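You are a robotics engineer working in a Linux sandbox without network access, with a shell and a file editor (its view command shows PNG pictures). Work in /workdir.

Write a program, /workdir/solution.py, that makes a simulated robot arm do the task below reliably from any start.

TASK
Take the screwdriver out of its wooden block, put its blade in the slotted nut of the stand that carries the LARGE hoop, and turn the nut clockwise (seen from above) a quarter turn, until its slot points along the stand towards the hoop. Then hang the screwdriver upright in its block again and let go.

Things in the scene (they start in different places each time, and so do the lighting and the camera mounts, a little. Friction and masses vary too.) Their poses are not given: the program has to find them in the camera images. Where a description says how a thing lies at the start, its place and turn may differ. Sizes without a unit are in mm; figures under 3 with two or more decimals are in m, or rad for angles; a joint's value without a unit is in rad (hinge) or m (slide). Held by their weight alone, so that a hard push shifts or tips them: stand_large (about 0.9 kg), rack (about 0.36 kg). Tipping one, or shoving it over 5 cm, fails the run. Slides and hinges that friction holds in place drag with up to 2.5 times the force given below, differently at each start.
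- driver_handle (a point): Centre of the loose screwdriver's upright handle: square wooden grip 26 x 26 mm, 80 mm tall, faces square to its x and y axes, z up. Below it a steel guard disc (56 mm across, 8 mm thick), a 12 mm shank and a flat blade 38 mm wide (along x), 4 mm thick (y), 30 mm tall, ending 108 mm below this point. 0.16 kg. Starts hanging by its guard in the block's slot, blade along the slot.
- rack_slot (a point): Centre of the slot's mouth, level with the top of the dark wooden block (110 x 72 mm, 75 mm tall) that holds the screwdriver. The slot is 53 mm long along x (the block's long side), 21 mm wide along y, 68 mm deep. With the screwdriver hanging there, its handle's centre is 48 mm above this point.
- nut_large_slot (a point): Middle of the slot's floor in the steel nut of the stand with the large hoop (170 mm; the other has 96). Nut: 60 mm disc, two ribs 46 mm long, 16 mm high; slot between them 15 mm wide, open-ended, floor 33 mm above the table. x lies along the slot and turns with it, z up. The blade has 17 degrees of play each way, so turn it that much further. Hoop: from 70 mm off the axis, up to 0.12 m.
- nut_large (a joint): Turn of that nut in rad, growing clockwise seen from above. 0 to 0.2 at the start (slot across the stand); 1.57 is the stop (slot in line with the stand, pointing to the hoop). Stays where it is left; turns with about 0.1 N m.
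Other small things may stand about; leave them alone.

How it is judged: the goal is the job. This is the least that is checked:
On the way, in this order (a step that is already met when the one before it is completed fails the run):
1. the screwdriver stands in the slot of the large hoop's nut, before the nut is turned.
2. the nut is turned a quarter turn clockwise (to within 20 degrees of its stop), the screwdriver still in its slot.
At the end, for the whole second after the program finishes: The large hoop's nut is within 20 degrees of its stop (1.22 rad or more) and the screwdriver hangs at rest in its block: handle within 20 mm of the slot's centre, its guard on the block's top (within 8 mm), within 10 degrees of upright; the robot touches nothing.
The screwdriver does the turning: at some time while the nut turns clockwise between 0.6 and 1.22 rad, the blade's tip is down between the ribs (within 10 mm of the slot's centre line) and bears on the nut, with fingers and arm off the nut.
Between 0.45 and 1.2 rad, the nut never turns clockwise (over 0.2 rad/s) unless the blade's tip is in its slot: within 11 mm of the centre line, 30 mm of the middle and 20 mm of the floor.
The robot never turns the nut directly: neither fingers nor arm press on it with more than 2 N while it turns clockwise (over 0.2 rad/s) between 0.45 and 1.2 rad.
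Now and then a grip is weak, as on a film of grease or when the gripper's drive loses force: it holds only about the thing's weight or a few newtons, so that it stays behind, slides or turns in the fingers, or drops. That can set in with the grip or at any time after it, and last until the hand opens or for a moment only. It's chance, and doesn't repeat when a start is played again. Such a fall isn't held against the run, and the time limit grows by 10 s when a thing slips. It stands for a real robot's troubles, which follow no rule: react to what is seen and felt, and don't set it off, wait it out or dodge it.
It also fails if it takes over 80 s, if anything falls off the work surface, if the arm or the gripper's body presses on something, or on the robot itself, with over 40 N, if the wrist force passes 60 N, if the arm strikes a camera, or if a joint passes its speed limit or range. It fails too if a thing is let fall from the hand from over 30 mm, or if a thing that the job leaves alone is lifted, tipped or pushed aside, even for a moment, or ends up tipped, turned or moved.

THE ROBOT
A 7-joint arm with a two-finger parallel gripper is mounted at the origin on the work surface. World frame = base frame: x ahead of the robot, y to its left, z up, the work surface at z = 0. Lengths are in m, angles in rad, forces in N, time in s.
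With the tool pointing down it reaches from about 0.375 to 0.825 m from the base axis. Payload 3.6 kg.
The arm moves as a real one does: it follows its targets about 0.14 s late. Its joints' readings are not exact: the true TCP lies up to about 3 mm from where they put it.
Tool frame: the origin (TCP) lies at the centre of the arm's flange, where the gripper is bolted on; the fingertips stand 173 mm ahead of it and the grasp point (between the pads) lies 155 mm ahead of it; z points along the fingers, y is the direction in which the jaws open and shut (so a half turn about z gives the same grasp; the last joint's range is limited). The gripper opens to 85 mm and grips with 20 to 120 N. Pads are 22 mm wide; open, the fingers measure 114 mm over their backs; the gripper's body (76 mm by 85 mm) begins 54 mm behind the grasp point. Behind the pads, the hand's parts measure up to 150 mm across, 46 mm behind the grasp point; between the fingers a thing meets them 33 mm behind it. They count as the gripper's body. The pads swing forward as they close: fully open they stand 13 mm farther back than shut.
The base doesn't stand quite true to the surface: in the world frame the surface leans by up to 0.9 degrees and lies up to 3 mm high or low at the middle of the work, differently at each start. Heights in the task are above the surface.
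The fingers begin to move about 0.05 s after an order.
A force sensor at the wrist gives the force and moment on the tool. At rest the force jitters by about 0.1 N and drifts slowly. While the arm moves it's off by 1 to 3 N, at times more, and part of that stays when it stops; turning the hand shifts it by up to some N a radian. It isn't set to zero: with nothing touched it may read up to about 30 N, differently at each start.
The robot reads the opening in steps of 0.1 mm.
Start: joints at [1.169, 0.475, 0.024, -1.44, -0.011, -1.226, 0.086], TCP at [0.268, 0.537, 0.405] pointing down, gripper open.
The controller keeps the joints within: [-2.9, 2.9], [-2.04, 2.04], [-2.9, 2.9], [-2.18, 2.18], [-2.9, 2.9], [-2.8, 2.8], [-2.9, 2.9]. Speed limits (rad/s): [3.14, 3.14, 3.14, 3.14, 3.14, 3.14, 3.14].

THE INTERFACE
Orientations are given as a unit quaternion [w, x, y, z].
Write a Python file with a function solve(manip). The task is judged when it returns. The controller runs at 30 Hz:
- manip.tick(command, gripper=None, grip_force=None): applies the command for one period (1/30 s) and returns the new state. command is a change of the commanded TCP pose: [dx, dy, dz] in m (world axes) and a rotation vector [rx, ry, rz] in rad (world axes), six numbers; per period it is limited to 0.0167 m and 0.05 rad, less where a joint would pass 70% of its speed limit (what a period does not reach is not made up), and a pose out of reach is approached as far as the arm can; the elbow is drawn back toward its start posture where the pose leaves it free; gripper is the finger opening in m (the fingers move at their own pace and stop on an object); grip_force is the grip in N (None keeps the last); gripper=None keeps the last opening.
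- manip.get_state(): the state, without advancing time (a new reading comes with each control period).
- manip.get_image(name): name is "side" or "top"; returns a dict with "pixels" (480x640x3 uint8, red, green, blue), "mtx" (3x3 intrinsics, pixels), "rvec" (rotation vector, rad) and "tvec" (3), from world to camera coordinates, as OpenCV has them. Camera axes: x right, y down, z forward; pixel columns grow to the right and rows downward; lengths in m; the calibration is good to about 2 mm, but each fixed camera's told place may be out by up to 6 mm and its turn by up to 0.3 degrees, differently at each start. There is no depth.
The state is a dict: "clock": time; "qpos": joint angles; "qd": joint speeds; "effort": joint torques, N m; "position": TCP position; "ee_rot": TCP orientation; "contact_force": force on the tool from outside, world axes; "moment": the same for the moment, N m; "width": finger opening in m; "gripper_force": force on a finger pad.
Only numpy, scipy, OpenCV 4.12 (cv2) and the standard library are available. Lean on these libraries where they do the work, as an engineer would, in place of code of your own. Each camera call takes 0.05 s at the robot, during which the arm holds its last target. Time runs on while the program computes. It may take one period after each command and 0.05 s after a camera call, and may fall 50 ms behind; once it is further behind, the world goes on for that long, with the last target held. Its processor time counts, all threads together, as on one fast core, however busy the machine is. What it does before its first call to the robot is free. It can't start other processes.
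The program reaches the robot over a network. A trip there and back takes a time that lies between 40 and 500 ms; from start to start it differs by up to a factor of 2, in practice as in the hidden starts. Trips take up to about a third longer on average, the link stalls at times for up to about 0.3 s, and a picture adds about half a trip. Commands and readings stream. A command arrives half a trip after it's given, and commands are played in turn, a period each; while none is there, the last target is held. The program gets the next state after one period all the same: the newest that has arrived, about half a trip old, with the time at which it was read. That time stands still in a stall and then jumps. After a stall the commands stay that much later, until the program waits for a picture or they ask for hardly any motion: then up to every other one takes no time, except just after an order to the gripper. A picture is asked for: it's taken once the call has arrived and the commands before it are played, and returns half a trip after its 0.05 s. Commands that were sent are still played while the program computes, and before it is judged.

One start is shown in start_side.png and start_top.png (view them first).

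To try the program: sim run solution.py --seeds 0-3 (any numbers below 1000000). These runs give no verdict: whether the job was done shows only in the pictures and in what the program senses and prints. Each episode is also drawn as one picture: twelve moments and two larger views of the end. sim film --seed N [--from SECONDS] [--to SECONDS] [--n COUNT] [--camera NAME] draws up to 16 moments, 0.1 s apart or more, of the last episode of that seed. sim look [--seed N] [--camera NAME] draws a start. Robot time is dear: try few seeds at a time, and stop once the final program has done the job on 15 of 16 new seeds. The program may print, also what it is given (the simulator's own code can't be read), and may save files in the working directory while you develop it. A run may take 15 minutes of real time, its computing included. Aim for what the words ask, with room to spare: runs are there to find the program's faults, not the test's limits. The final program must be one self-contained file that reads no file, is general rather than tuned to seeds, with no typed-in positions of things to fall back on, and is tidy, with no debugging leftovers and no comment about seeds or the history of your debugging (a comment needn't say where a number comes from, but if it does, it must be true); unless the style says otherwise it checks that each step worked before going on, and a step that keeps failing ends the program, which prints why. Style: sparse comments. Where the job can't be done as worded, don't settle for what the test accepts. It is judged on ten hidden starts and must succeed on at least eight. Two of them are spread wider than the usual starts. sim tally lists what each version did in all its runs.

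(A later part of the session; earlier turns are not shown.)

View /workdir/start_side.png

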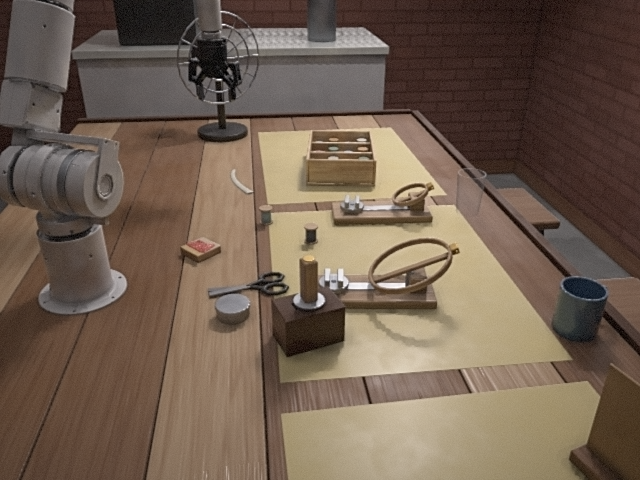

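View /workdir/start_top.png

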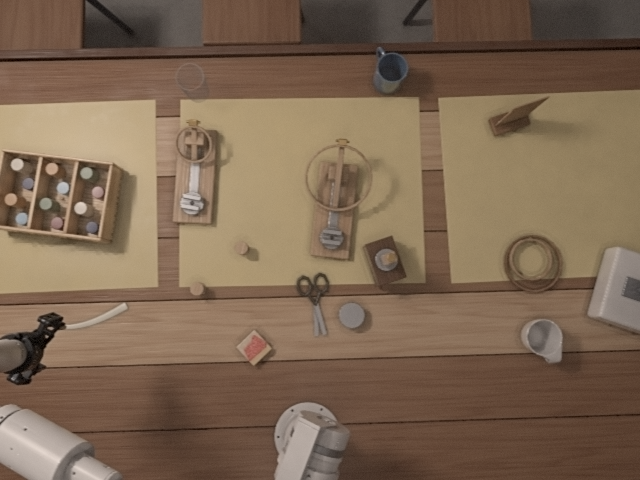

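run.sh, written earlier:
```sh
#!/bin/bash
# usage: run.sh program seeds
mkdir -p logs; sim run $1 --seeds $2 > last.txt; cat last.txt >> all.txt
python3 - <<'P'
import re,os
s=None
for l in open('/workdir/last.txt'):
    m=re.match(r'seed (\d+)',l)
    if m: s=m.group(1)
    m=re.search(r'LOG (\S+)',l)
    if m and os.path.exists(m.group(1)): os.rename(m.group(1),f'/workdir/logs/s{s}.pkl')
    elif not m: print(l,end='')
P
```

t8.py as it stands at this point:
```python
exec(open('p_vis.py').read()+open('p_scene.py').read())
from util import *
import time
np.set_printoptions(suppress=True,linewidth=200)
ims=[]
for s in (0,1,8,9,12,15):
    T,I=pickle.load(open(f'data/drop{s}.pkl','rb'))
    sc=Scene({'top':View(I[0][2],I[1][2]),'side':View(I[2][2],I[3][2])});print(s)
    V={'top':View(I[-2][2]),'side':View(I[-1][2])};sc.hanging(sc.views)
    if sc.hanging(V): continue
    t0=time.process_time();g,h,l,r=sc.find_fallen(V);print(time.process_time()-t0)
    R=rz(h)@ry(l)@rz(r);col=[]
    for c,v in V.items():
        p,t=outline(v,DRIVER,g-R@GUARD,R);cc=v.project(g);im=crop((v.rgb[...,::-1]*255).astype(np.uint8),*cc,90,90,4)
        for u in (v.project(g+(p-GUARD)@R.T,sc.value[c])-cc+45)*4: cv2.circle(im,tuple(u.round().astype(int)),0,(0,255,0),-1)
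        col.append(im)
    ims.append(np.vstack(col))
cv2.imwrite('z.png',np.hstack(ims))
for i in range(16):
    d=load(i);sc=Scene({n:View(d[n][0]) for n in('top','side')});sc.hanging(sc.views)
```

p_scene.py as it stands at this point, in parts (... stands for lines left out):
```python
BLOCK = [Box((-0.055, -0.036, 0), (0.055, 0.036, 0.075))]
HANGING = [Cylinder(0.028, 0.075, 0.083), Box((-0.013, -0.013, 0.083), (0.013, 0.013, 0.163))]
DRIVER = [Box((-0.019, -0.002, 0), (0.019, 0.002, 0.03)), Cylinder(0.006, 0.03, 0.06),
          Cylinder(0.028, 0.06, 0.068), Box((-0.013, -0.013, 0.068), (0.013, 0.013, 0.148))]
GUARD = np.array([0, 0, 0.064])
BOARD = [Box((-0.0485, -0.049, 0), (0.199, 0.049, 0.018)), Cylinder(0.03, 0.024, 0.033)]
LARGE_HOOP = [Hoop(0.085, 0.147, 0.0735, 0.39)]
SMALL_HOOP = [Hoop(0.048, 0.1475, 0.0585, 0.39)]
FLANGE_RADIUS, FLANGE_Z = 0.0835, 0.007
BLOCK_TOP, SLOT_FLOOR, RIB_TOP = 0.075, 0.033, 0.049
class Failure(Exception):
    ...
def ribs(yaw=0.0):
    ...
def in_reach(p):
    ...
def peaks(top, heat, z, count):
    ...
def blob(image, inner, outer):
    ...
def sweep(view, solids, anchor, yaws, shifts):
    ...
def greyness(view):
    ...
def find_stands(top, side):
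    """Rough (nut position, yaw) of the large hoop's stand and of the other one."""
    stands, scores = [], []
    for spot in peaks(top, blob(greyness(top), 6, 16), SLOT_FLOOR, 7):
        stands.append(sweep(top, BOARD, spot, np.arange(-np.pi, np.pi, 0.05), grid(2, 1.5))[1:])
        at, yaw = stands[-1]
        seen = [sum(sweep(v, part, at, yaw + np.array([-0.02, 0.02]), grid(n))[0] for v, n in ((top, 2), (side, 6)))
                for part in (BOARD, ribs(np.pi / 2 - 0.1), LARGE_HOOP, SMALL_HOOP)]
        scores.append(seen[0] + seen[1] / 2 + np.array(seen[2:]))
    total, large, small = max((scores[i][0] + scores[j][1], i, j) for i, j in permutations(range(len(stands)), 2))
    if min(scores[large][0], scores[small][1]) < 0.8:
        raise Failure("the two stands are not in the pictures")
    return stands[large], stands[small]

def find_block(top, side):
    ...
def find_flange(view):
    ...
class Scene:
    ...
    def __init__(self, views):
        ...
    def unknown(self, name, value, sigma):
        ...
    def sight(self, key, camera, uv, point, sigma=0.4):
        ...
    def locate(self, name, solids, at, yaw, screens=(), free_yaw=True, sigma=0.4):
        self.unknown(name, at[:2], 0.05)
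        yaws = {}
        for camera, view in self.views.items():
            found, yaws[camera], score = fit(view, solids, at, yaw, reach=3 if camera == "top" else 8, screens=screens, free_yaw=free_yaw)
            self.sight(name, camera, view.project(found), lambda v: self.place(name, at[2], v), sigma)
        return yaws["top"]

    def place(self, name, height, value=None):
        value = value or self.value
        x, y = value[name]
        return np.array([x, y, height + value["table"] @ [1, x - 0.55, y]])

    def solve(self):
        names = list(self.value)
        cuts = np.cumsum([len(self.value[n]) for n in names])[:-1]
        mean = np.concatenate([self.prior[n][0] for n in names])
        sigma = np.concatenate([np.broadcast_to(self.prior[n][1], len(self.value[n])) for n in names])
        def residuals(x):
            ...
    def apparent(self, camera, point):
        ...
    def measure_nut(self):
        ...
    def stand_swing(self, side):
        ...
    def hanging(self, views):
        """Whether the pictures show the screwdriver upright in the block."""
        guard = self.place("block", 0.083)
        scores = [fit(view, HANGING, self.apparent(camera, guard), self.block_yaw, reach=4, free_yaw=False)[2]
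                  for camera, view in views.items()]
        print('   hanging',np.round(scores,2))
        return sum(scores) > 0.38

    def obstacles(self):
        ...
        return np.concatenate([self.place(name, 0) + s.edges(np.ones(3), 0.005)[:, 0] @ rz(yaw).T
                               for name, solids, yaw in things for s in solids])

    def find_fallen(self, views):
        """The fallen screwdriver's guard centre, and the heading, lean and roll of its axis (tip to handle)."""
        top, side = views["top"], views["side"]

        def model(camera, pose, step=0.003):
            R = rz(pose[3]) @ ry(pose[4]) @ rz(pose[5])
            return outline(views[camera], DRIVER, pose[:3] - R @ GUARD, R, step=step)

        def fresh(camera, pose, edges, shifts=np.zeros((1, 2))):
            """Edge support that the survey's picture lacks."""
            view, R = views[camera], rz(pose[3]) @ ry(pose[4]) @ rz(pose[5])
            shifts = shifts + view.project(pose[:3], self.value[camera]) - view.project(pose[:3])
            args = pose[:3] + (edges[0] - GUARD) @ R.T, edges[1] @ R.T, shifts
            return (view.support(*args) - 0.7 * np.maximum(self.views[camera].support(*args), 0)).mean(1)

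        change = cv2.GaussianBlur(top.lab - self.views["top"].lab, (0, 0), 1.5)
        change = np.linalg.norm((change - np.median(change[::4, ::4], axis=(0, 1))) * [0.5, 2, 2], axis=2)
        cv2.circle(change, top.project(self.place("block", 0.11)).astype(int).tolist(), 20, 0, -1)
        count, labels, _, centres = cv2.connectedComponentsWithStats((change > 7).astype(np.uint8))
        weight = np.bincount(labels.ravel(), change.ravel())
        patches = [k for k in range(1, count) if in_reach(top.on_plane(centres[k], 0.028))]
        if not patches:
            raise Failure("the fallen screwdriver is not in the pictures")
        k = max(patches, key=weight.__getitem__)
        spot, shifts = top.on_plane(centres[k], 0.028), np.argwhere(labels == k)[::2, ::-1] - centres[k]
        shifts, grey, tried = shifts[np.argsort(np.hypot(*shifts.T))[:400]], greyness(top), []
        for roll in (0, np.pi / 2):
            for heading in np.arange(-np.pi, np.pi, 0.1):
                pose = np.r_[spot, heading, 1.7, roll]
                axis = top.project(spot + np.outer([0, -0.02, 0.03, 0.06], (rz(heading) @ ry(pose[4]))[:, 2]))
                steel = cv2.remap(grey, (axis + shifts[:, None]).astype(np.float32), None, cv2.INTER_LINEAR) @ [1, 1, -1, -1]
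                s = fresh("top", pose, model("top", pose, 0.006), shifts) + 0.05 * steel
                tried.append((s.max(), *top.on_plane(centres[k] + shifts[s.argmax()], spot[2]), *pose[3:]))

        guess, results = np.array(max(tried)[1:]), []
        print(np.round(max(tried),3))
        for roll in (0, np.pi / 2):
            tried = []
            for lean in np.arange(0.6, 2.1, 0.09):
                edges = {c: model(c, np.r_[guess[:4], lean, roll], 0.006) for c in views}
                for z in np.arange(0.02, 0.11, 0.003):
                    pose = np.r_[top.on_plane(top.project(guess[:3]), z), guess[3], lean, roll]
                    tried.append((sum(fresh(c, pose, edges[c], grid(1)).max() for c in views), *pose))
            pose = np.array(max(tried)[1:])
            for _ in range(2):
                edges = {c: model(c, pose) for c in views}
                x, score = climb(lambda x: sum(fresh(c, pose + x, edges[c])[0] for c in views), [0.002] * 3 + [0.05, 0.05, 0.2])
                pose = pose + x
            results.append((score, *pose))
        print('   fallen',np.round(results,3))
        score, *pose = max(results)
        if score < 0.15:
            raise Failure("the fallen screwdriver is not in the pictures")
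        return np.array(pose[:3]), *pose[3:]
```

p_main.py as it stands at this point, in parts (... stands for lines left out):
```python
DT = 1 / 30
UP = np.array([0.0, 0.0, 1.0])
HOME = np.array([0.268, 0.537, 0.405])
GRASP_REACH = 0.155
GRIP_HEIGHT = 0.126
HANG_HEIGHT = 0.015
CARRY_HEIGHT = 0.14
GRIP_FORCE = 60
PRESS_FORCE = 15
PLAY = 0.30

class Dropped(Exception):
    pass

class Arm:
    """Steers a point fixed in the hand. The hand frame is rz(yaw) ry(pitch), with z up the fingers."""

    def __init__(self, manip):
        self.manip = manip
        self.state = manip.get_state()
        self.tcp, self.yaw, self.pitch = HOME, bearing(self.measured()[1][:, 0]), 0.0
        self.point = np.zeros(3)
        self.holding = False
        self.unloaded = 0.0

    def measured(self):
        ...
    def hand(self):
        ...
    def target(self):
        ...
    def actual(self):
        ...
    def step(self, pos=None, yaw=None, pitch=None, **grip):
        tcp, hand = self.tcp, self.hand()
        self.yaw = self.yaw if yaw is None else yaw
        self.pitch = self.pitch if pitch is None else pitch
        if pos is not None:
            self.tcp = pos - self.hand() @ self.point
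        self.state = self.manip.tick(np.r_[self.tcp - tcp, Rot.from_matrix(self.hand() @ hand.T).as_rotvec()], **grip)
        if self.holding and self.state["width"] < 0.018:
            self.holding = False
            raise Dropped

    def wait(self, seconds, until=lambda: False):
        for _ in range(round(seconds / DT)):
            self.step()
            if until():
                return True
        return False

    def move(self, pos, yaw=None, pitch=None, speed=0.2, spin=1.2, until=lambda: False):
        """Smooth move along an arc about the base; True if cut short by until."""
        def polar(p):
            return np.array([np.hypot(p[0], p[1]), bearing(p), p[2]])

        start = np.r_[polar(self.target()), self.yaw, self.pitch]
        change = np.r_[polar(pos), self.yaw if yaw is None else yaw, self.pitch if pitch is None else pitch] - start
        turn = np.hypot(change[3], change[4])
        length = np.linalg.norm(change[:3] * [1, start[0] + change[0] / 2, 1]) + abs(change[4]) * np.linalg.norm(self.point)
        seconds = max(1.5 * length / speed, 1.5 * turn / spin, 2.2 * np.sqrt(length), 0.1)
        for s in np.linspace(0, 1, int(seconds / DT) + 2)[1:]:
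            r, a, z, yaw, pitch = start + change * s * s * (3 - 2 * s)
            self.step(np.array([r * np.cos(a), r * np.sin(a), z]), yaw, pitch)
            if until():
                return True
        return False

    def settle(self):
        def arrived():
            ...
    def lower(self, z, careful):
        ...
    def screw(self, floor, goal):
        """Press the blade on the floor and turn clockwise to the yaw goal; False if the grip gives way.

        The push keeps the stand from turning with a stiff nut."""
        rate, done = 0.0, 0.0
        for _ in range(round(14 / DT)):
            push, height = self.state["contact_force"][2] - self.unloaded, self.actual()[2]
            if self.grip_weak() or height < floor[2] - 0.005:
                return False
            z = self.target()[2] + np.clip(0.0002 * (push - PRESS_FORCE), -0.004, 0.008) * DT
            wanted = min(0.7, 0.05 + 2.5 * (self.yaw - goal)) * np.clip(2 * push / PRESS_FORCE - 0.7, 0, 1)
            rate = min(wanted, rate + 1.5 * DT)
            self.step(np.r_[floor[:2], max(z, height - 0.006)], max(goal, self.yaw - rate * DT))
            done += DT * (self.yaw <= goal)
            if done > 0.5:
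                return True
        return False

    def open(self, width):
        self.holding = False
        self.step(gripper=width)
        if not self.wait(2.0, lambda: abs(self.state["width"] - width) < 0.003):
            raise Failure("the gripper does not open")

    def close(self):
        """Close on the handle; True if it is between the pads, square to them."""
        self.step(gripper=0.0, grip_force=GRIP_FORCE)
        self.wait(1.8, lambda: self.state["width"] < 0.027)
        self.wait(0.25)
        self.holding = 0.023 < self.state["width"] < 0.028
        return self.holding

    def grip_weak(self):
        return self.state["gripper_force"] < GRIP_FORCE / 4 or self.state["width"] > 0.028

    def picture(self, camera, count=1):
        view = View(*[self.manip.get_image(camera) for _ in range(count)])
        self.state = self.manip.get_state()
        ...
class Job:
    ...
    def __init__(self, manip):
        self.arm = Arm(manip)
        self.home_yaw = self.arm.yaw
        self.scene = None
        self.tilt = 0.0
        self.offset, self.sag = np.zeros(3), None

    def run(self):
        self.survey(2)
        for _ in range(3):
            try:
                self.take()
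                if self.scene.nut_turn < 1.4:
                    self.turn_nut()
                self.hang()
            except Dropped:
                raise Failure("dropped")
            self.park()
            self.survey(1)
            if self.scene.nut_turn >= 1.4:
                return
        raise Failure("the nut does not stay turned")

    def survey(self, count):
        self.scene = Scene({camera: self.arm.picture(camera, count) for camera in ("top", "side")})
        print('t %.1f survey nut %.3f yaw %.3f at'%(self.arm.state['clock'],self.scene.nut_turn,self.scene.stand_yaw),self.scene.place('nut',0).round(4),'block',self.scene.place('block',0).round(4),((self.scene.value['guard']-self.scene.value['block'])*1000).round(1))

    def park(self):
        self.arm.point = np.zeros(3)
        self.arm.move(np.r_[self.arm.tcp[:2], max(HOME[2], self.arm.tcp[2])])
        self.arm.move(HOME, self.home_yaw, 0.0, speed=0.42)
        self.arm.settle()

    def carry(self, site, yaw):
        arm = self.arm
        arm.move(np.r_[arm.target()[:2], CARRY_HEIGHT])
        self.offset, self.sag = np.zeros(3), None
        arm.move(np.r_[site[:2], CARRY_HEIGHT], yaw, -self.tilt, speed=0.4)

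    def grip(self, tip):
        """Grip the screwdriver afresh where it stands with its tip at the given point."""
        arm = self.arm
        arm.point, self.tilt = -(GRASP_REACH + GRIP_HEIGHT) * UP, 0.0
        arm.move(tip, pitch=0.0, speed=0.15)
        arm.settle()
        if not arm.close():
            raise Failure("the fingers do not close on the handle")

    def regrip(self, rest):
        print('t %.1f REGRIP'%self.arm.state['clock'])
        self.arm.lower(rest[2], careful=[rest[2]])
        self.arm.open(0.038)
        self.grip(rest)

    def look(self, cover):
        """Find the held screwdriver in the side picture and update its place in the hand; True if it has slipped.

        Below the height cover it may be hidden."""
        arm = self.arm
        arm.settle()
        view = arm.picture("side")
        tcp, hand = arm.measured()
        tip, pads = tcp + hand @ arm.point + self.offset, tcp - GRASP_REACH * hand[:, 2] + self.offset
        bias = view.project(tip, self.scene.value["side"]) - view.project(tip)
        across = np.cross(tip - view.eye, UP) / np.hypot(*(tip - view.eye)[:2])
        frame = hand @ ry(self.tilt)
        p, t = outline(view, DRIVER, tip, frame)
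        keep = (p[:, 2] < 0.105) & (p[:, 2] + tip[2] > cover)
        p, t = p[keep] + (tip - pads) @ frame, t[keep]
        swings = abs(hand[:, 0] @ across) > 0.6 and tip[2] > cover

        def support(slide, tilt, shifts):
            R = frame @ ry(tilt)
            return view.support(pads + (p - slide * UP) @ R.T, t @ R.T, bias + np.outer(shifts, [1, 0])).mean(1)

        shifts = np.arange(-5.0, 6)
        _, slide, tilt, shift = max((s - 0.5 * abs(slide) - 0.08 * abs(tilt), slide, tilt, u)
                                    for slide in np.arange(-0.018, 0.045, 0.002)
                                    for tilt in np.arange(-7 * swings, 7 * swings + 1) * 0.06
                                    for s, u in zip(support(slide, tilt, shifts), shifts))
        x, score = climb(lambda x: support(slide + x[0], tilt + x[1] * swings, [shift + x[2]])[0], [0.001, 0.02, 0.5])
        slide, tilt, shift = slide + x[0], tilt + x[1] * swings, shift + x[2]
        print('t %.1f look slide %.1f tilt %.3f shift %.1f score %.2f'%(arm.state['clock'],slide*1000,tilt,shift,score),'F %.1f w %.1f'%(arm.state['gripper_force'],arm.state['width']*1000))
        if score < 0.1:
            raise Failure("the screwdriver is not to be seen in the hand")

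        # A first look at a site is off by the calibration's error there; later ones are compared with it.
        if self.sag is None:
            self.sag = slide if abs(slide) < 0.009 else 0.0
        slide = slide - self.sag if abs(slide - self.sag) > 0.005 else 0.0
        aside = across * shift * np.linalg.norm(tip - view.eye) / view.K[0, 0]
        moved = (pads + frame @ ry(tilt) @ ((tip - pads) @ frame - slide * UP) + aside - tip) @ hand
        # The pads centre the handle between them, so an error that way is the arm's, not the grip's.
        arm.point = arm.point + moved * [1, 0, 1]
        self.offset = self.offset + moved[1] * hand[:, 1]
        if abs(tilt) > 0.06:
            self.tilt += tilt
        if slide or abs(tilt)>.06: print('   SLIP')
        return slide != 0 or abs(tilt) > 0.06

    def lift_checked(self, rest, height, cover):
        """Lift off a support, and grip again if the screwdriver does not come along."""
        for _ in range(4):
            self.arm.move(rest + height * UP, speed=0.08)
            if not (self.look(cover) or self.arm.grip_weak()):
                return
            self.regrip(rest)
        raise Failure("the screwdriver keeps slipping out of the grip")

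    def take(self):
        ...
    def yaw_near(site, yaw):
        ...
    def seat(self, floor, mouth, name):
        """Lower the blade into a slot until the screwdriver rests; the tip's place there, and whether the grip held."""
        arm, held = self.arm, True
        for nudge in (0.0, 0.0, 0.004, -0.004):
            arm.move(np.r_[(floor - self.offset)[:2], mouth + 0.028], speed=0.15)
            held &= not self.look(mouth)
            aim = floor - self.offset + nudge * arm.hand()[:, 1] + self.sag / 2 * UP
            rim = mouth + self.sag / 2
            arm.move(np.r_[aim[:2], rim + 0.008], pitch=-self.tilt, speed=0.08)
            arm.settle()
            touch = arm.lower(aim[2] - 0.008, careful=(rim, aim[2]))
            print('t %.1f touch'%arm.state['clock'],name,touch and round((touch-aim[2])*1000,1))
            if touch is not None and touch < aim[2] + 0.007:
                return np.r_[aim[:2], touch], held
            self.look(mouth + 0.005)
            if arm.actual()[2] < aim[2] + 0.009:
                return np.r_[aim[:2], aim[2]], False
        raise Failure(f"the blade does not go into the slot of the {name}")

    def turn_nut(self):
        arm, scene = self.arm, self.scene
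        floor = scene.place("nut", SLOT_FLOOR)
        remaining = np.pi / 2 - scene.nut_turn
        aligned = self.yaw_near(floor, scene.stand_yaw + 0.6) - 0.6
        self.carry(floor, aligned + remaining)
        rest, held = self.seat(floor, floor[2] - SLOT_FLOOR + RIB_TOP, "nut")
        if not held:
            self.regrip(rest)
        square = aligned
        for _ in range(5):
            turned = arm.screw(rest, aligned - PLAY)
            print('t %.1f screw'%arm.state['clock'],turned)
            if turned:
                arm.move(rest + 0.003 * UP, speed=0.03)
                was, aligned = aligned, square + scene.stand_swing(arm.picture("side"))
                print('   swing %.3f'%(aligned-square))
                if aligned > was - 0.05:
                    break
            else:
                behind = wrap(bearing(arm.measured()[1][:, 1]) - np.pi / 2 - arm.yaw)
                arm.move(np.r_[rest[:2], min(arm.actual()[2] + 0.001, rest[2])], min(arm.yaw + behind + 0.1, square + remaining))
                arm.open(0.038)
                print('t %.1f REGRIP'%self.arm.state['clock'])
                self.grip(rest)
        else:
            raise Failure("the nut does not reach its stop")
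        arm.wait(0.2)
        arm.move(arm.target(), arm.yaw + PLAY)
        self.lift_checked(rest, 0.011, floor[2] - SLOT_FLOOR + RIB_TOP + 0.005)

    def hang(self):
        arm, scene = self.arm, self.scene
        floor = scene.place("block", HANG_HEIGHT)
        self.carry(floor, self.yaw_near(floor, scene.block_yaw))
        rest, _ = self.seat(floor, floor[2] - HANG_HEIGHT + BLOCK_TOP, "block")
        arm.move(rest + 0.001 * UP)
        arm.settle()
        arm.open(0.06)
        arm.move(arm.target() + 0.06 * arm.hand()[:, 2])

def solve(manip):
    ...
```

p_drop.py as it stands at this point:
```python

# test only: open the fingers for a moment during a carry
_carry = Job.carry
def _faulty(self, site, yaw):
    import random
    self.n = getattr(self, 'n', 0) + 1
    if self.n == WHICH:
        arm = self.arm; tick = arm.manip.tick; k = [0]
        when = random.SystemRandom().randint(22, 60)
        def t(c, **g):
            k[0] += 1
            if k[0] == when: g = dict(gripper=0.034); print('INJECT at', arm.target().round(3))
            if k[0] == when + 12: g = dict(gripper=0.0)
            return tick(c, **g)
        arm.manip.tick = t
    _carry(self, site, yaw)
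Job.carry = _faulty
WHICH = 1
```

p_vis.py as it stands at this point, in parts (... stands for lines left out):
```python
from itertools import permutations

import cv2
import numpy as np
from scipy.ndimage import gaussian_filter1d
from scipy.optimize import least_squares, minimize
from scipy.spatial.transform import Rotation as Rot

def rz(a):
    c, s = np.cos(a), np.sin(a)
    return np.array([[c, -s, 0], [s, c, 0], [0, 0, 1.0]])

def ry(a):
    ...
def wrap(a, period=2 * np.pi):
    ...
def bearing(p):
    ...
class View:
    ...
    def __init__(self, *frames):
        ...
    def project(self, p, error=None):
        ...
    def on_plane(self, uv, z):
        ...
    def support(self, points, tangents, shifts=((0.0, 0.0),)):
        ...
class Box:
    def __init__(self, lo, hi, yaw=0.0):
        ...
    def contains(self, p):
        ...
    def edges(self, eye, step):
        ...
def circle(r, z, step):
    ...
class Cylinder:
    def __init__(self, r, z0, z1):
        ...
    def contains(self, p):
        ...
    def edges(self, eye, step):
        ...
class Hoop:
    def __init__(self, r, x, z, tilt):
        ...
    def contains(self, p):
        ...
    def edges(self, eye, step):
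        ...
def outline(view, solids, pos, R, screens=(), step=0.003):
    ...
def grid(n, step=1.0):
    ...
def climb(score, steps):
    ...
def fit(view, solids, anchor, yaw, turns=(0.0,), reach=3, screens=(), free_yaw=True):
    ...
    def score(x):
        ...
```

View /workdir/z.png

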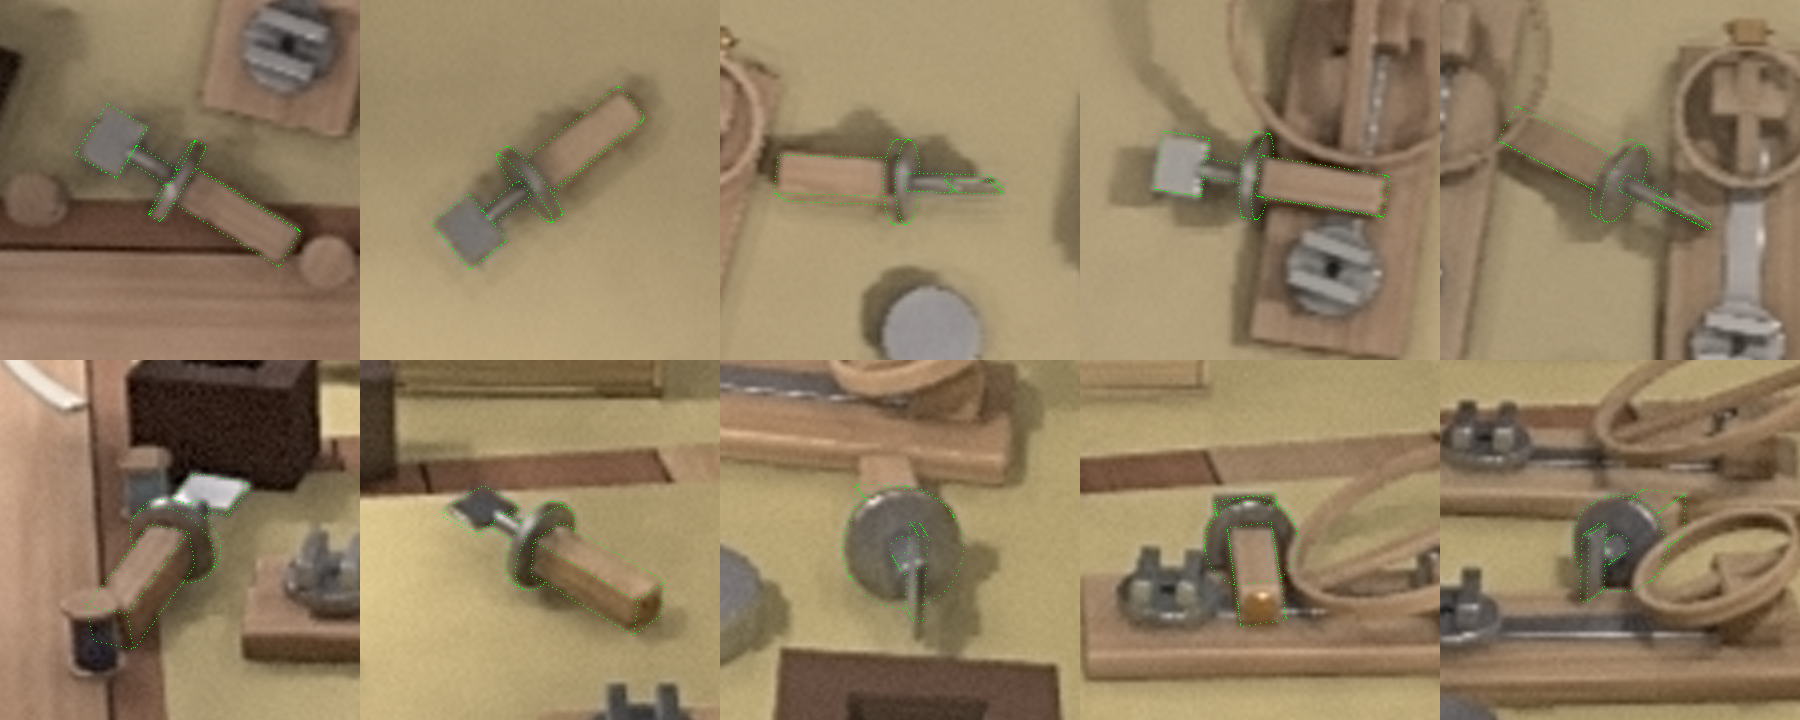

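```bash
cd /workdir; python3 - <<'E'
s=open('p_scene.py').read()
s=s.replace("""def model(camera, pose, step=0.003):""","def model(camera, pose):").replace("R @ GUARD, R, step=step)","R @ GUARD, R, step=0.004)").replace(', 0.006), shifts)','), shifts)').replace("lean, roll], 0.006)","lean, roll])")
s=s.replace('"""Edge support that the survey\'s picture lacks."""','"""Length of edge that is backed now and was not at the survey."""').replace("0)).mean(1)\n\n        change","0)).sum(1) * 0.004\n\n        change")
s=s.replace("np.arange(0.6, 2.1, 0.09)","np.arange(0.6, 2.0, 0.07)")
s=s.replace("return sum(scores) > 0.38","return sum(scores) > 0.33")
open('p_scene.py','w').write(s)

s=open('p_main.py').read()
def rep(a,b,new):
    global s
    i=s.index(a);j=s.index(b,i);s=s[:i]+new+s[j:]
s=s.replace('''class Dropped''','''SHOULDER, WRIST_REACH = np.array([0, 0, 0.248]), 0.298
# The hand and wrist as balls: offset along the jaws, distance behind the grasp point, radius.
HAND = np.array([(side * y, z, r) for side in (-1, 1) for y, z, r in (
    (0.028, -0.005, 0.013), (0.03, 0.02, 0.016), (0.05, 0.05, 0.022), (0.03, 0.08, 0.04), (0, 0.11, 0.05), (0, 0.15, 0.05),
    (0, 0.2, 0.055), (0, 0.25, 0.06), (0, WRIST_REACH, 0.11))])

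def hand_fits(grasp, yaw, pitch, obstacles):
    """Whether the arm can hold the hand so, with room in its joints and clear of things."""
    hand = rz(yaw) @ ry(pitch)
    wrist = grasp + WRIST_REACH * hand[:, 2]
    balls = grasp + HAND[:, :2] @ hand[:, 1:].T
    return (0.44 < np.linalg.norm(wrist - SHOULDER) < 0.85 and abs(wrap(yaw - bearing(wrist))) < 2.2
            and (cdist(balls, obstacles).min(1) > HAND[:, 2]).all())

class Dropped''')
rep('    def run(self)','    def park','''    def run(self):
        self.survey(self.pictures(2))
        for _ in range(4):
            with suppress(Dropped):
                self.take()
                if self.scene.nut_turn < TURNED:
                    self.turn_nut()
                self.hang(self.yaw_near(self.scene.place("block", 0), self.scene.block_yaw))
            self.survey(self.tidy_up())
            if self.scene.nut_turn >= TURNED:
                return
        raise Failure("the nut is still not turned")

    def pictures(self, count=1):
        return {camera: self.arm.picture(camera, count) for camera in ("top", "side")}

    def survey(self, views):
        self.scene = Scene(views)
        print('t %.1f survey nut %.3f yaw %.3f at'%(self.arm.state['clock'],self.scene.nut_turn,self.scene.stand_yaw),self.scene.place('nut',0).round(4),'block',self.scene.place('block',0).round(4),((self.scene.value['guard']-self.scene.value['block'])*1000).round(1))

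    def tidy_up(self):
        """Park and see to it that the screwdriver hangs in its block; the pictures that show it."""
        for _ in range(3):
            self.park()
            views = self.pictures()
            if self.scene.hanging(views):
                return views
            with suppress(Dropped):
                self.retrieve(views)
        raise Failure("the screwdriver cannot be brought back to its block")

    def retrieve(self, views):
        """Pick up the fallen screwdriver with a slanted hand and hang it in the block."""
        arm, scene = self.arm, self.scene
        guard, heading, lean, roll = scene.find_fallen(views)
        axis = (rz(heading) @ ry(lean))[:, 2]
        tip, roll = guard - GUARD[2] * axis, np.pi / 2 * round(roll / (np.pi / 2))
        obstacles, hung = scene.obstacles(), scene.place("block", HANG_HEIGHT)
        plans = []
        for slant, along, flip, end in product((0.0, 0.2, 0.45, 0.7, 0.9), (0.118, 0.1), (0, 1), (0, 1)):
            grasp = tip + along * axis
            grasp[2] = max(grasp[2], scene.place("block", 0.026)[2])
            yaw, pitch, tilt = heading + flip * np.pi, slant * (-1) ** flip, (lean - slant) * (-1) ** flip
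            hang_yaw = scene.block_yaw - roll + end * np.pi
            if hand_fits(grasp, yaw, pitch, obstacles) and hand_fits(hung + along * UP, hang_yaw, -tilt, obstacles):
                yaw, hang_yaw = (bearing(p) + wrap(a - bearing(p)) for p, a in ((grasp, yaw), (hung, hang_yaw)))
                twist = abs(yaw - bearing(grasp)) + abs(hang_yaw - bearing(hung))
                hides = np.sin(tilt) * np.sin(hang_yaw) > 0.3
                plans.append((abs(slant - 0.7) + 0.1 * twist + 0.3 * hides - 5 * along, *grasp, yaw, pitch, tilt, hang_yaw))
        if not plans:
            raise Failure("the screwdriver has fallen where the hand cannot get at it")
        _, *grasp, yaw, pitch, tilt, hang_yaw = min(plans)
        print('t %.1f plan'%arm.state['clock'],len(plans),np.round(min(plans),3))

        arm.step(gripper=0.048)
        arm.point = -GRASP_REACH * UP
        arm.move(np.r_[grasp[:2], 0.19], yaw, pitch, speed=0.4)
        arm.move(grasp + 0.022 * UP)
        arm.settle()
        arm.lower(grasp[2], careful=[grasp[2]], overshoot=False)
        arm.settle()
        if not arm.close():
            arm.open(0.048)
            return
        arm.point = arm.point + (tip - arm.target()) @ arm.hand()
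        arm.point[1] = 0
        self.tilt, self.roll = tilt, roll
        arm.move(arm.target() + 0.17 * UP)
        self.hang(hang_yaw)

''')
s=s.replace("careful=[grasp[2]], overshoot=False","careful=[grasp[2]]")
s=s.replace("PLAY = 0.30","PLAY = 0.30\nTURNED = 1.4")
s=s.replace("        self.tilt = 0.0\n","        self.tilt, self.roll = 0.0, 0.0\n")
s=s.replace("arm.point, self.tilt = -(GRASP_REACH + GRIP_HEIGHT) * UP, 0.0","arm.point, self.tilt, self.roll = -(GRASP_REACH + GRIP_HEIGHT) * UP, 0.0, 0.0")
s=s.replace("""        p, t = outline(view, DRIVER, tip, frame)
""","""        p, t = (e @ rz(self.roll).T for e in outline(view, DRIVER, tip, frame @ rz(self.roll)))
""")
s=s.replace("nudge * arm.hand()[:, 1]","nudge * rz(arm.yaw + self.roll)[:, 1]")
s=s.replace("""    def hang(self):""","    def hang(self, yaw):").replace("self.carry(floor, self.yaw_near(floor, scene.block_yaw))","self.carry(floor, yaw)")
s=s.replace("""        arm.move(np.r_[arm.target()[:2], CARRY_HEIGHT])
""","""        arm.move(np.r_[arm.target()[:2], max(CARRY_HEIGHT, arm.target()[2])])
""")
s=s.replace("""        self.arm.point = np.zeros(3)
        self.arm.move(np.r_[self.arm.tcp[:2], max(HOME[2], self.arm.tcp[2])])
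        self.arm.move(HOME, self.home_yaw, 0.0, speed=0.42)
        self.arm.settle()
""","""        arm = self.arm
        arm.point = -GRASP_REACH * UP
        home = HOME + arm.point
        arm.move(np.r_[arm.target()[:2], home[2]], pitch=arm.pitch / 2)
        arm.move(home, self.home_yaw, 0.0, speed=0.42)
        arm.settle()
""")
open('p_main.py','w').write(s)
s=open('p_vis.py').read()
s=s.replace('from itertools import permutations','from contextlib import suppress\nfrom itertools import permutations, product').replace('from scipy.spatial.transform','from scipy.spatial.distance import cdist\nfrom scipy.spatial.transform')
open('p_vis.py','w').write(s)
E
python3 t8.py | grep -A1 fallen; cat p_vis.py p_scene.py p_main.py p_drop.py p_log.py > devd.py; ./run.sh devd.py 1,8,15
```

```text
   fallen [[ 0.273  0.396  0.184  0.028 -2.123  1.764 -0.055]
 [ 0.375  0.396  0.185  0.028 -2.105  1.774  1.571]]
--
   fallen [[ 0.243  0.565  0.184  0.026 -0.837  1.754  0.067]
 [ 0.342  0.566  0.185  0.025 -0.835  1.77   1.665]]
--
   fallen [[ 0.256  0.585 -0.159  0.026  1.502  1.982  0.036]
 [ 0.234  0.584 -0.16   0.025  1.422  2.048  1.475]]
--
   fallen [[ 0.272  0.659  0.168  0.034 -1.759  1.304  0.152]
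 [ 0.416  0.659  0.171  0.036 -1.722  1.523  1.753]]
--
   fallen [[ 0.221  0.619  0.11   0.029  1.038  1.887 -0.059]
 [ 0.135  0.619  0.109  0.029  1.068  1.871  1.468]]
seed 1: ran (18.01 s, 1.61 s of it while the program computed)
  peaks (forces smoothed over 0.04 s; joint_speed as a share of its limit): {'wrist_N': 8.02, 'joint_speed': 0.31}
  printed:
    t 1.1 survey nut 0.075 yaw 0.182 at [ 0.5658 -0.3567 -0.0034] block [ 0.4376  0.3832 -0.0026] [ 3.7 -0.4]
    t 6.2 look slide -5.1 tilt 0.000 shift -0.1 score 0.26 F 58.9 w 25.4
    INJECT at [0.443 0.381 0.14 ]
       hanging [0.3  0.25]
    t 11.3 survey nut 0.075 yaw 0.178 at [ 0.5659 -0.3569 -0.0035] block [ 0.4389  0.3836 -0.0018] [2.4 0.4]
    Stopped: the fingers do not close on the handle
seed 8: ran (20.08 s, 3.02 s of it while the program computed)
  peaks (forces smoothed over 0.04 s; joint_speed as a share of its limit): {'wrist_N': 4.41, 'joint_speed': 0.27}
  printed:
    t 1.2 survey nut 0.125 yaw 0.110 at [ 0.5038  0.3236 -0.0021] block [ 0.5534 -0.3424 -0.0006] [-2.3  1.9]
    t 9.7 look slide 0.9 tilt 0.000 shift 0.2 score 0.34 F 21.3 w 25.8
    INJECT at [ 0.623 -0.099  0.14 ]
       hanging [0.09 0.01]
    [ 0.196  0.509 -0.109  0.028 -2.642  1.7    0.   ]
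       fallen [[ 0.296  0.511 -0.109  0.027 -2.684  1.769  0.066]
     [ 0.235  0.511 -0.108  0.027 -2.685  1.789  1.61 ]]
    Stopped: the screwdriver has fallen where the hand cannot get at it
seed 15: stopped at 80.00 s: out of time (80.0 s, 3.89 s of it while the program computed)
  peaks (forces smoothed over 0.04 s; joint_speed as a share of its limit): {'wrist_N': 27.14, 'joint_speed': 0.71}
  printed:
    t 1.0 survey nut 0.050 yaw -0.184 at [ 0.559   0.2599 -0.0011] block [ 0.4139 -0.2356 -0.0053] [ 5.  -3.9]
    t 8.4 look slide -3.7 tilt 0.000 shift 0.4 score 0.26 F 59.3 w 25.4
    INJECT at [ 0.514 -0.112  0.14 ]
       hanging [0.03 0.03]
    [ 0.188  0.575 -0.065  0.028  1.758  1.7    0.   ]
       fallen [[ 0.328  0.573 -0.063  0.026  1.816  1.46  -0.051]
     [ 0.225  0.572 -0.064  0.026  1.826  1.491  1.522]]
    t 14.8 plan 1 [-0.381  0.56  -0.011  0.032 -1.325 -0.7   -0.76   0.268]
    t 29.9 look slide 0.2 tilt 0.002 shift 0.8 score 0.26 F 58.1 w 25.4
    t 35.2 touch block 2.5
       hanging [0.45 0.3 ]
    t 42.9 survey nut 0.050 yaw -0.184 at [ 0.559   0.2594 -0.0009] block [ 0.414  -0.2356 -0.0052] [ 1.5 -0.1]
    t 49.9 look slide -3.7 tilt 0.000 shift -0.7 score 0.28 F 59.0 w 25.4
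    t 54.5 look slide -2.4 tilt 0.000 shift -0.3 score 0.24 F 59.0 w 25.4
    t 58.3 touch nut 0.7
    t 63.4 screw True
       swing 0.003
    t 65.2 look slide -3.0 tilt 0.000 shift -0.8 score 0.24 F 59.0 w 25.4
    t 69.1 look slide -4.2 tilt 0.008 shift 1.0 score 0.28 F 59.0 w 25.4
    t 75.8 touch block 0.3
seed 1 drawn, picture: /workdir/pics/film_44_1.png
seed 8 drawn, picture: /workdir/pics/film_44_8.png
seed 15 drawn, picture: /workdir/pics/film_44_15.png
3 run
```

```bash
cd /workdir; sim film --seed 15 --from 15 --to 38 --n 16; python3 plot.py 15 14 40; python3 - <<'E'
import pickle,numpy as np
T,I=pickle.load(open('logs/s1.pkl','rb'))
for c,k,s in T[-110:]: 
    if k or T.index is None or abs(s['clock']*5-round(s['clock']*5))<.08: print(k,round(s['clock'],2),s['width'],s['gripper_force'],s['position'].round(3),s['contact_force'].round(1))
T,I=pickle.load(open('logs/s15.pkl','rb'))
for c,k,s in T[330:900:25]: print(round(s['clock'],1),s['qpos'].round(2))
E
ls -t pics | head -1
```

View /workdir/pics/film_44_15.png

```text
picture: /workdir/pics/part_0_15.png
{} 13.0 0.064935 0.0 [0.361 0.472 0.387] [  0.1 -12.6  -4. ]
{} 13.2 0.064935 0.0 [0.397 0.438 0.379] [ -0.3 -11.5  -4.2]
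{} 13.4 0.064935 0.0 [0.425 0.406 0.372] [ -0.9 -12.   -5.6]
{} 13.59 0.064935 0.0 [0.441 0.386 0.368] [ -1.2 -12.3  -5.5]
{} 13.8 0.064935 0.0 [0.442 0.383 0.361] [ -0.9 -12.   -4.9]
{} 14.2 0.064935 0.0 [0.439 0.386 0.31 ] [ -0.9 -11.3  -4.6]
{} 14.4 0.064935 0.0 [0.44  0.385 0.295] [ -1.4 -11.3  -5.3]
{'gripper': 0.0, 'grip_force': 60} 14.47 0.064935 0.0 [0.441 0.384 0.295] [ -1.5 -10.9  -5.6]
{} 14.6 0.064935 0.0 [0.441 0.384 0.294] [ -1.2 -11.1  -5.4]
{} 14.8 0.043065 0.0 [0.441 0.384 0.293] [ -1.4 -11.2  -5.4]
{} 15.2 0.031995 58.64609643816948 [0.442 0.384 0.293] [ -1.9 -11.3   2.9]
{} 15.4 0.031995 58.64665701985359 [0.442 0.384 0.293] [ -1.8 -11.1   2.9]
{} 15.8 0.031995 58.646079897880554 [0.442 0.384 0.293] [ -1.9 -11.2   2.8]
{} 16.2 0.031995 58.64601105451584 [0.442 0.384 0.293] [ -2.2 -11.2   2.8]
{} 16.41 0.031995 58.646233677864075 [0.442 0.384 0.293] [ -2.2 -11.3   3.1]
13.2 [ 1.03  0.45  0.21 -1.48 -0.1  -1.22  0.14]
14.1 [ 1.08  0.45  0.16 -1.47 -0.07 -1.22  0.14]
17.6 [ 1.07  0.44  0.06 -1.51 -0.04 -1.15  0.2 ]
18.5 [ 1.02  0.4  -0.25 -1.7  -0.07 -0.84  0.66]
19.3 [ 1.06  0.59 -0.67 -1.78 -0.21 -0.7   1.39]
20.1 [ 0.9   0.78 -0.77 -1.72 -0.24 -0.83  1.75]
21.0 [ 0.84  0.9  -0.68 -1.78 -0.29 -0.69  1.91]
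21.8 [ 0.81  0.96 -0.63 -1.81 -0.33 -0.61  2.  ]
22.6 [ 0.79  0.95 -0.6  -1.82 -0.37 -0.61  2.04]
23.5 [ 0.78  0.97 -0.58 -1.82 -0.4  -0.59  2.08]
24.3 [ 0.77  0.96 -0.57 -1.83 -0.44 -0.59  2.1 ]
25.1 [ 0.76  0.92 -0.55 -1.83 -0.45 -0.63  2.1 ]
26.0 [ 0.76  0.67 -0.54 -1.76 -0.48 -0.9   1.96]
26.8 [ 0.69  0.5  -0.49 -1.86 -0.5  -0.84  1.81]
27.6 [ 0.01  0.24 -0.23 -1.8   0.03 -1.07  0.39]
28.5 [-0.26  0.54 -0.06 -1.45 -0.15 -1.67 -0.32]
29.3 [-0.19  0.64 -0.04 -1.45 -0.32 -1.73 -0.43]
30.6 [-0.18  0.69 -0.06 -1.49 -0.3  -1.64 -0.41]
31.4 [-0.17  0.7  -0.07 -1.5  -0.3  -1.62 -0.41]
32.2 [-0.16  0.71 -0.08 -1.51 -0.29 -1.61 -0.41]
33.0 [-0.16  0.72 -0.09 -1.51 -0.29 -1.58 -0.41]
33.9 [-0.16  0.75 -0.09 -1.53 -0.28 -1.55 -0.4 ]
34.6 [-0.16  0.77 -0.09 -1.54 -0.28 -1.52 -0.39]
part_0_15.png
```

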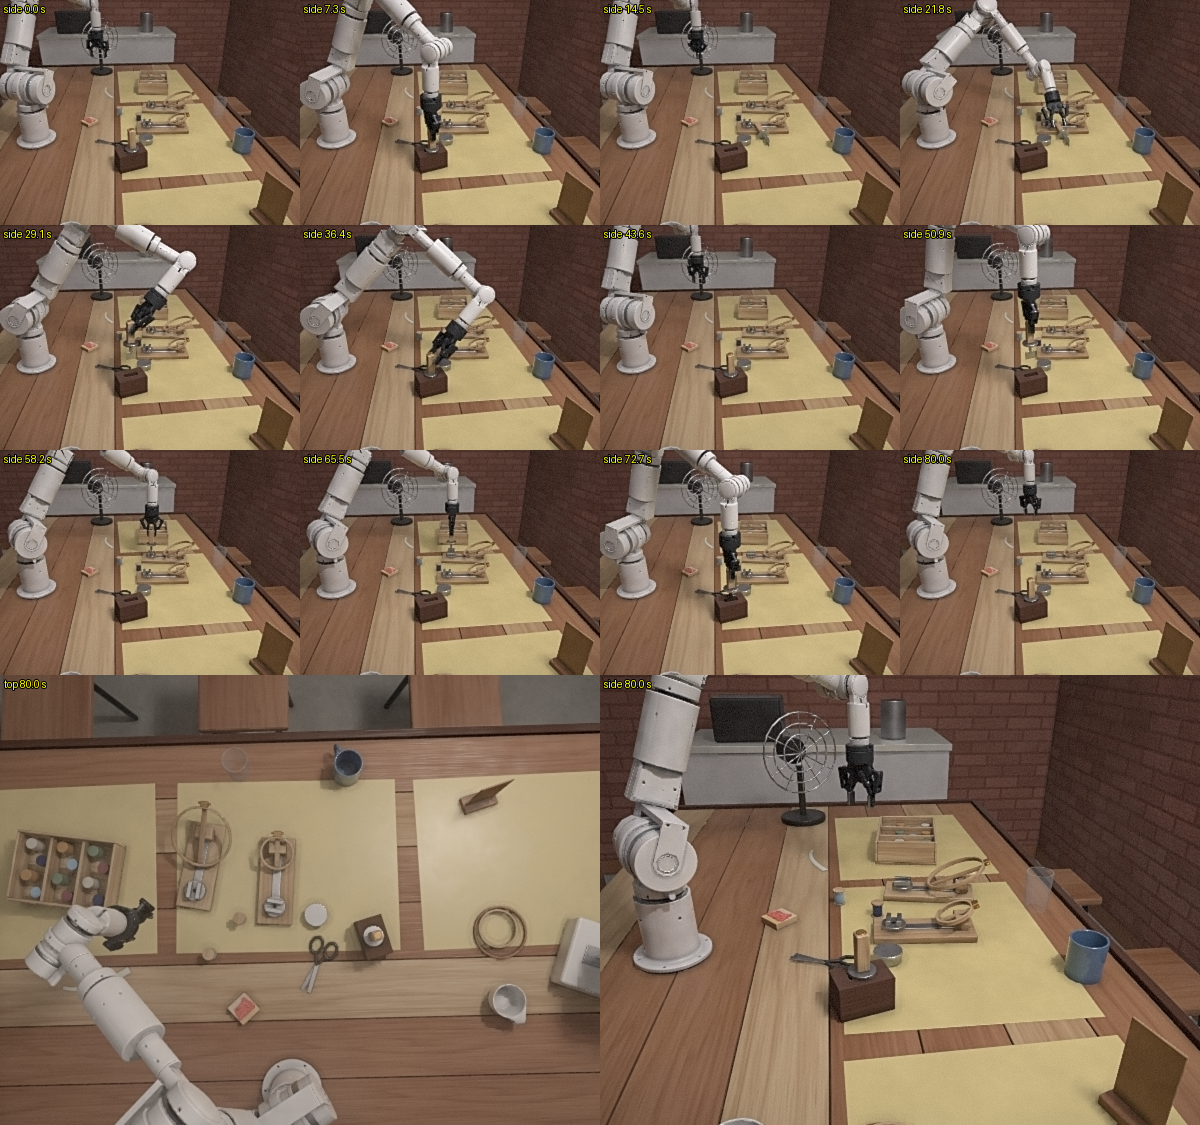

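```bash
cd /workdir; python3 - <<'E'
s=open('p_main.py').read()
def rep(a,b,new):
    global s
    i=s.index(a);j=s.index(b,i);s=s[:i]+new+s[j:]
def sub(a,b):
    global s
    assert a in s,a
    s=s.replace(a,b)
sub("        self.holding = False\n        self.unloaded","        self.holding = self.weak = False\n        self.unloaded")
sub("""            raise Dropped
""","""            raise Dropped
        if self.holding and not self.weak and (self.state["gripper_force"] < 0.85 * GRIP_FORCE or self.state["width"] > 0.028):
            self.weak = True
            print('t %.1f WEAK'%self.state['clock'],self.state['gripper_force'],self.state['width'])
            self.step(grip_force=2 * GRIP_FORCE)
""")
rep("    def close(self)","    def picture",'''    def close(self):
        """Close on the handle; True if it is between the pads, square to them."""
        self.step(gripper=0.0, grip_force=GRIP_FORCE)
        self.wait(2.0, lambda: self.state["width"] < 0.027 or self.state["gripper_force"] > GRIP_FORCE / 2)
        self.wait(0.3)
        self.holding, self.weak = 0.023 < self.state["width"] < 0.0275, False
        return self.holding

''')
s=s.replace("self.grip_weak()","self.weak").replace("self.arm.grip_weak()","self.arm.weak")
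sub("        if not held:\n","        if not held or arm.weak:\n")
sub("""        if not arm.close():
            raise Failure("the fingers do not close on the handle")
""","""        yaw, twist = arm.yaw, None
        for sign in (1, -1, 0, 0):
            if arm.close():
                return
            # A twisted handle jams between the pads: the opening tells by how much, but not which way.
            if twist is None:
                twist = np.clip(arm.state["width"] / 0.0255 - 1, 0, 0.4)
            print('t %.1f JAM'%arm.state['clock'],arm.state['width'])
            arm.open(0.045)
            arm.move(tip, yaw + sign * twist)
            arm.settle()
        raise Failure("the fingers do not close on the handle")
""")
sub("""        if score < 0.1:
            raise Failure("the screwdriver is not to be seen in the hand")
""","""        if score < 0.1:
            slide, tilt, shift = self.sag or 0.0, 0.0, 0.0
""")
sub("""self.scene.block_yaw))
            self.survey(self.tidy_up())""","""self.scene.block_yaw))
                if self.arm.state["clock"] > LAST_CHECK:
                    print("No time is left for the last look at nut and block.")
                    return
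            self.survey(self.tidy_up())""")
sub("TURNED = 1.4","TURNED = 1.4\nLAST_CHECK = 70")
sub("0.44 < np.linalg.norm(wrist - SHOULDER) < 0.85","0.435 < np.linalg.norm(wrist - SHOULDER) < 0.86")
sub("speed=0.2, spin=1.2, until=lambda: False):","speed=0.2):")
sub('about the base; True if cut short by until."""','about the base."""')
sub("1.5 * turn / spin","1.4 * turn")
sub("""yaw, pitch)
            if until():
                return True
        return False

    def settle""","""yaw, pitch)

    def settle""")
sub("mouth + 0.028]","mouth + 0.024]")
open('p_main.py','w').write(s)

s=open('p_scene.py').read()
sub("""        change = cv2.GaussianBlur(top.lab""","""        def sunk(pose):
            \"\"\"Penalty for reaching into the table.\"\"\"
            heights = pose[2] + np.array([-0.064, 0, 0.084]) * np.cos(pose[4]) - [0.002, 0.025 * np.sin(pose[4]), 0.01]
            return 20 * max(0, self.table(*pose[:2]) - heights.min())

        change = cv2.GaussianBlur(top.lab""")
sub("grid(1)).max() for c in views), *pose","grid(1)).max() for c in views) - sunk(pose), *pose")
sub("edges[c])[0] for c in views), [0.002]","edges[c])[0] for c in views) - sunk(pose + x),\n                                 [0.002]")
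sub("""    def place(self, name, height, value=None):
        value = value or self.value
        x, y = value[name]
        return np.array([x, y, height + value["table"] @ [1, x - 0.55, y]])
""","""    def table(self, x, y, value=None):
        return (value or self.value)["table"] @ [1, x - 0.55, y]

    def place(self, name, height, value=None):
        x, y = (value or self.value)[name]
        return np.array([x, y, height + self.table(x, y, value)])
""")
sub("""    total, large, small = max((scores[i][0] + scores[j][1], i, j) for i, j in permutations(range(len(stands)), 2))
    if min(scores[large][0], scores[small][1]) < 0.8:""","""    pairs = [(scores[i][0] + scores[j][1], i, j) for i, j in permutations(range(len(stands)), 2)]
    total, large, small = max(pairs, default=(0, 0, 0))
    if total < 2 or scores[large][0] < 0.95:""")
sub("score < 0.15","score < 0.12")
open('p_scene.py','w').write(s)
s=open('p_main.py').read()
sub('scene.place("block", 0.026)[2]','scene.table(*grasp[:2]) + 0.026')
open('p_main.py','w').write(s)
E
python3 t8.py | grep -A1 fallen
cat > p_inj.py <<'E'

# test only: loosen the fingers for a moment at a chosen stage
def _hook(cls, name, nth, when, ticks, width):
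    orig = getattr(cls, name); n = [0]
    def f(self, *a, **kw):
        n[0] += 1
        if n[0] == nth:
            arm = getattr(self, 'arm', self); tick = arm.manip.tick; k = [0]
            def t(c, **g):
                k[0] += 1
                if k[0] == when: g = dict(gripper=width); print('INJECT', name, 't %.1f' % arm.state['clock'])
                if ticks and k[0] == when + ticks: g = dict(gripper=0.0)
                return tick(c, **g)
            arm.manip.tick = t
        return orig(self, *a, **kw)
    setattr(cls, name, f)
E
(cat p_vis.py p_scene.py p_main.py p_inj.py; echo "_hook(Job,'lift_checked',1,1,0,.0272); _hook(Arm,'screw',1,80,0,.0275); _hook(Job,'lift_checked',2,1,0,.0272)"; cat p_log.py) > deva.py
(cat p_vis.py p_scene.py p_main.py p_inj.py; echo "_hook(Job,'carry',1,35,2,.0275); _hook(Job,'carry',2,35,2,.0275)"; cat p_log.py) > devb.py
./run.sh deva.py 2; ./run.sh devb.py 9,12
```

```text
   fallen [[ 0.272  0.396  0.183  0.029 -2.127  1.763 -0.054]
 [ 0.375  0.396  0.185  0.028 -2.112  1.779  1.568]]
--
   fallen [[ 0.243  0.565  0.184  0.026 -0.827  1.778  0.052]
 [ 0.343  0.566  0.185  0.025 -0.835  1.771  1.667]]
--
   fallen [[ 0.268  0.584 -0.16   0.027  1.507  1.792  0.054]
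 [ 0.218  0.583 -0.16   0.027  1.492  1.787  1.554]]
--
   fallen [[ 0.272  0.659  0.168  0.034 -1.759  1.304  0.152]
 [ 0.416  0.659  0.171  0.036 -1.722  1.523  1.753]]
--
   fallen [[ 0.224  0.62   0.112  0.029  1.053  1.772 -0.059]
 [ 0.136  0.619  0.109  0.03   1.089  1.779  1.515]]
seed 2: ran (65.46 s, 1.83 s of it while the program computed)
  peaks (forces smoothed over 0.04 s; joint_speed as a share of its limit): {'wrist_N': 27.51, 'joint_speed': 0.32}
  printed:
    t 1.2 survey nut 0.125 yaw -0.168 at [ 0.3819  0.318  -0.0008] block [ 0.5191 -0.0598 -0.0009] [ 1.  -0.9]
    INJECT lift_checked t 7.2
    t 7.4 WEAK 0.11806322727352381 0.027
    t 8.2 look slide 19.3 tilt 0.000 shift 0.6 score 0.49 F 0.0 w 27.1
       SLIP
    t 8.2 REGRIP
    t 22.8 look slide -0.2 tilt 0.000 shift 0.2 score 0.43 F 58.8 w 25.4
    t 28.2 look slide -0.6 tilt 0.000 shift -0.4 score 0.33 F 58.8 w 25.4
    t 32.3 touch nut 3.9
    INJECT screw t 35.0
    t 35.4 WEAK 0.10603344300761819 0.026595
    t 35.4 screw False
    t 36.5 REGRIP
    t 42.0 screw True
       swing -0.016
    INJECT lift_checked t 43.4
    t 43.7 WEAK 0.0 0.027
    t 44.4 look slide 9.8 tilt 0.000 shift -1.4 score 0.29 F 0.0 w 27.1
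       SLIP
    t 44.4 REGRIP
    t 47.1 look slide 0.6 tilt 0.000 shift -1.4 score 0.33 F 58.7 w 25.4
    t 50.6 look slide -0.9 tilt -0.016 shift -0.8 score 0.40 F 58.7 w 25.4
    t 57.0 touch block 0.9
       hanging [0.34 0.46]
    t 63.3 survey nut 1.625 yaw -0.187 at [0.3822 0.3192 0.0009] block [ 0.5189 -0.0606 -0.0005] [0.  1.9]
seed 2 drawn, picture: /workdir/pics/film_45_2.png
1 run
seed 9: ran (45.89 s, 1.8 s of it while the program computed)
  peaks (forces smoothed over 0.04 s; joint_speed as a share of its limit): {'wrist_N': 37.61, 'joint_speed': 0.37}
  printed:
    t 0.8 survey nut 0.075 yaw 0.099 at [ 0.5464  0.037  -0.0018] block [ 0.5879  0.2101 -0.003 ] [ 4. -0.]
    t 6.3 WEAK 20.00102609395981 0.025785
    t 7.2 look slide -1.2 tilt 0.000 shift -0.9 score 0.17 F 18.7 w 25.8
    t 7.2 REGRIP
    t 10.8 look slide -2.7 tilt 0.000 shift -0.9 score 0.18 F 58.9 w 25.4
    INJECT carry t 11.9
    t 12.1 WEAK 15.435477197170258 0.02592
    t 16.3 look slide 32.6 tilt 0.000 shift -0.9 score 0.26 F 118.1 w 21.6
       SLIP
    t 20.3 touch nut -0.0
    t 20.3 REGRIP
    t 27.1 screw True
       swing 0.001
    t 29.1 look slide 0.1 tilt 0.000 shift 0.7 score 0.31 F 59.0 w 25.4
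    INJECT carry t 30.2
    t 30.4 WEAK 0.0 0.027
    t 31.8 look slide 26.9 tilt -0.000 shift -2.0 score 0.12 F 121.1 w 22.4
       SLIP
    t 38.3 touch block 0.6
       hanging [0.34 0.2 ]
    t 43.8 survey nut 1.550 yaw 0.083 at [ 0.5461  0.0388 -0.0018] block [ 0.5871  0.2098 -0.0025] [ 3.7 -2.4]
seed 12: ran (39.02 s, 1.87 s of it while the program computed)
  peaks (forces smoothed over 0.04 s; joint_speed as a share of its limit): {'wrist_N': 30.15, 'joint_speed': 0.43}
  printed:
    t 1.0 survey nut 0.200 yaw -0.130 at [0.5992 0.1203 0.0015] block [ 0.5116  0.3595 -0.0006] [-1.7 -0.5]
    t 6.9 look slide -1.8 tilt 0.000 shift 0.2 score 0.25 F 58.9 w 25.4
    INJECT carry t 8.1
    t 8.3 WEAK 3.765119799936656e-05 0.026595
    t 10.8 look slide 24.5 tilt 0.000 shift -0.7 score 0.22 F 119.9 w 22.1
       SLIP
    t 14.2 touch nut 4.6
    t 14.2 REGRIP
    t 20.4 screw True
       swing 0.009
    t 22.4 look slide 1.8 tilt 0.000 shift 1.3 score 0.24 F 58.9 w 25.2
    INJECT carry t 23.6
    t 23.8 WEAK 21.339808702468872 0.025785
    t 25.4 look slide 31.5 tilt 0.007 shift -0.0 score 0.20 F 118.1 w 20.8
       SLIP
    t 31.7 touch block 2.0
       hanging [0.39 0.2 ]
    t 36.8 survey nut 1.550 yaw -0.131 at [0.6001 0.1204 0.0011] block [ 0.5118  0.3597 -0.0009] [1.3 1.8]
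seed 9 drawn, picture: /workdir/pics/film_47_9.png
seed 12 drawn, picture: /workdir/pics/film_47_12.png
2 run
```

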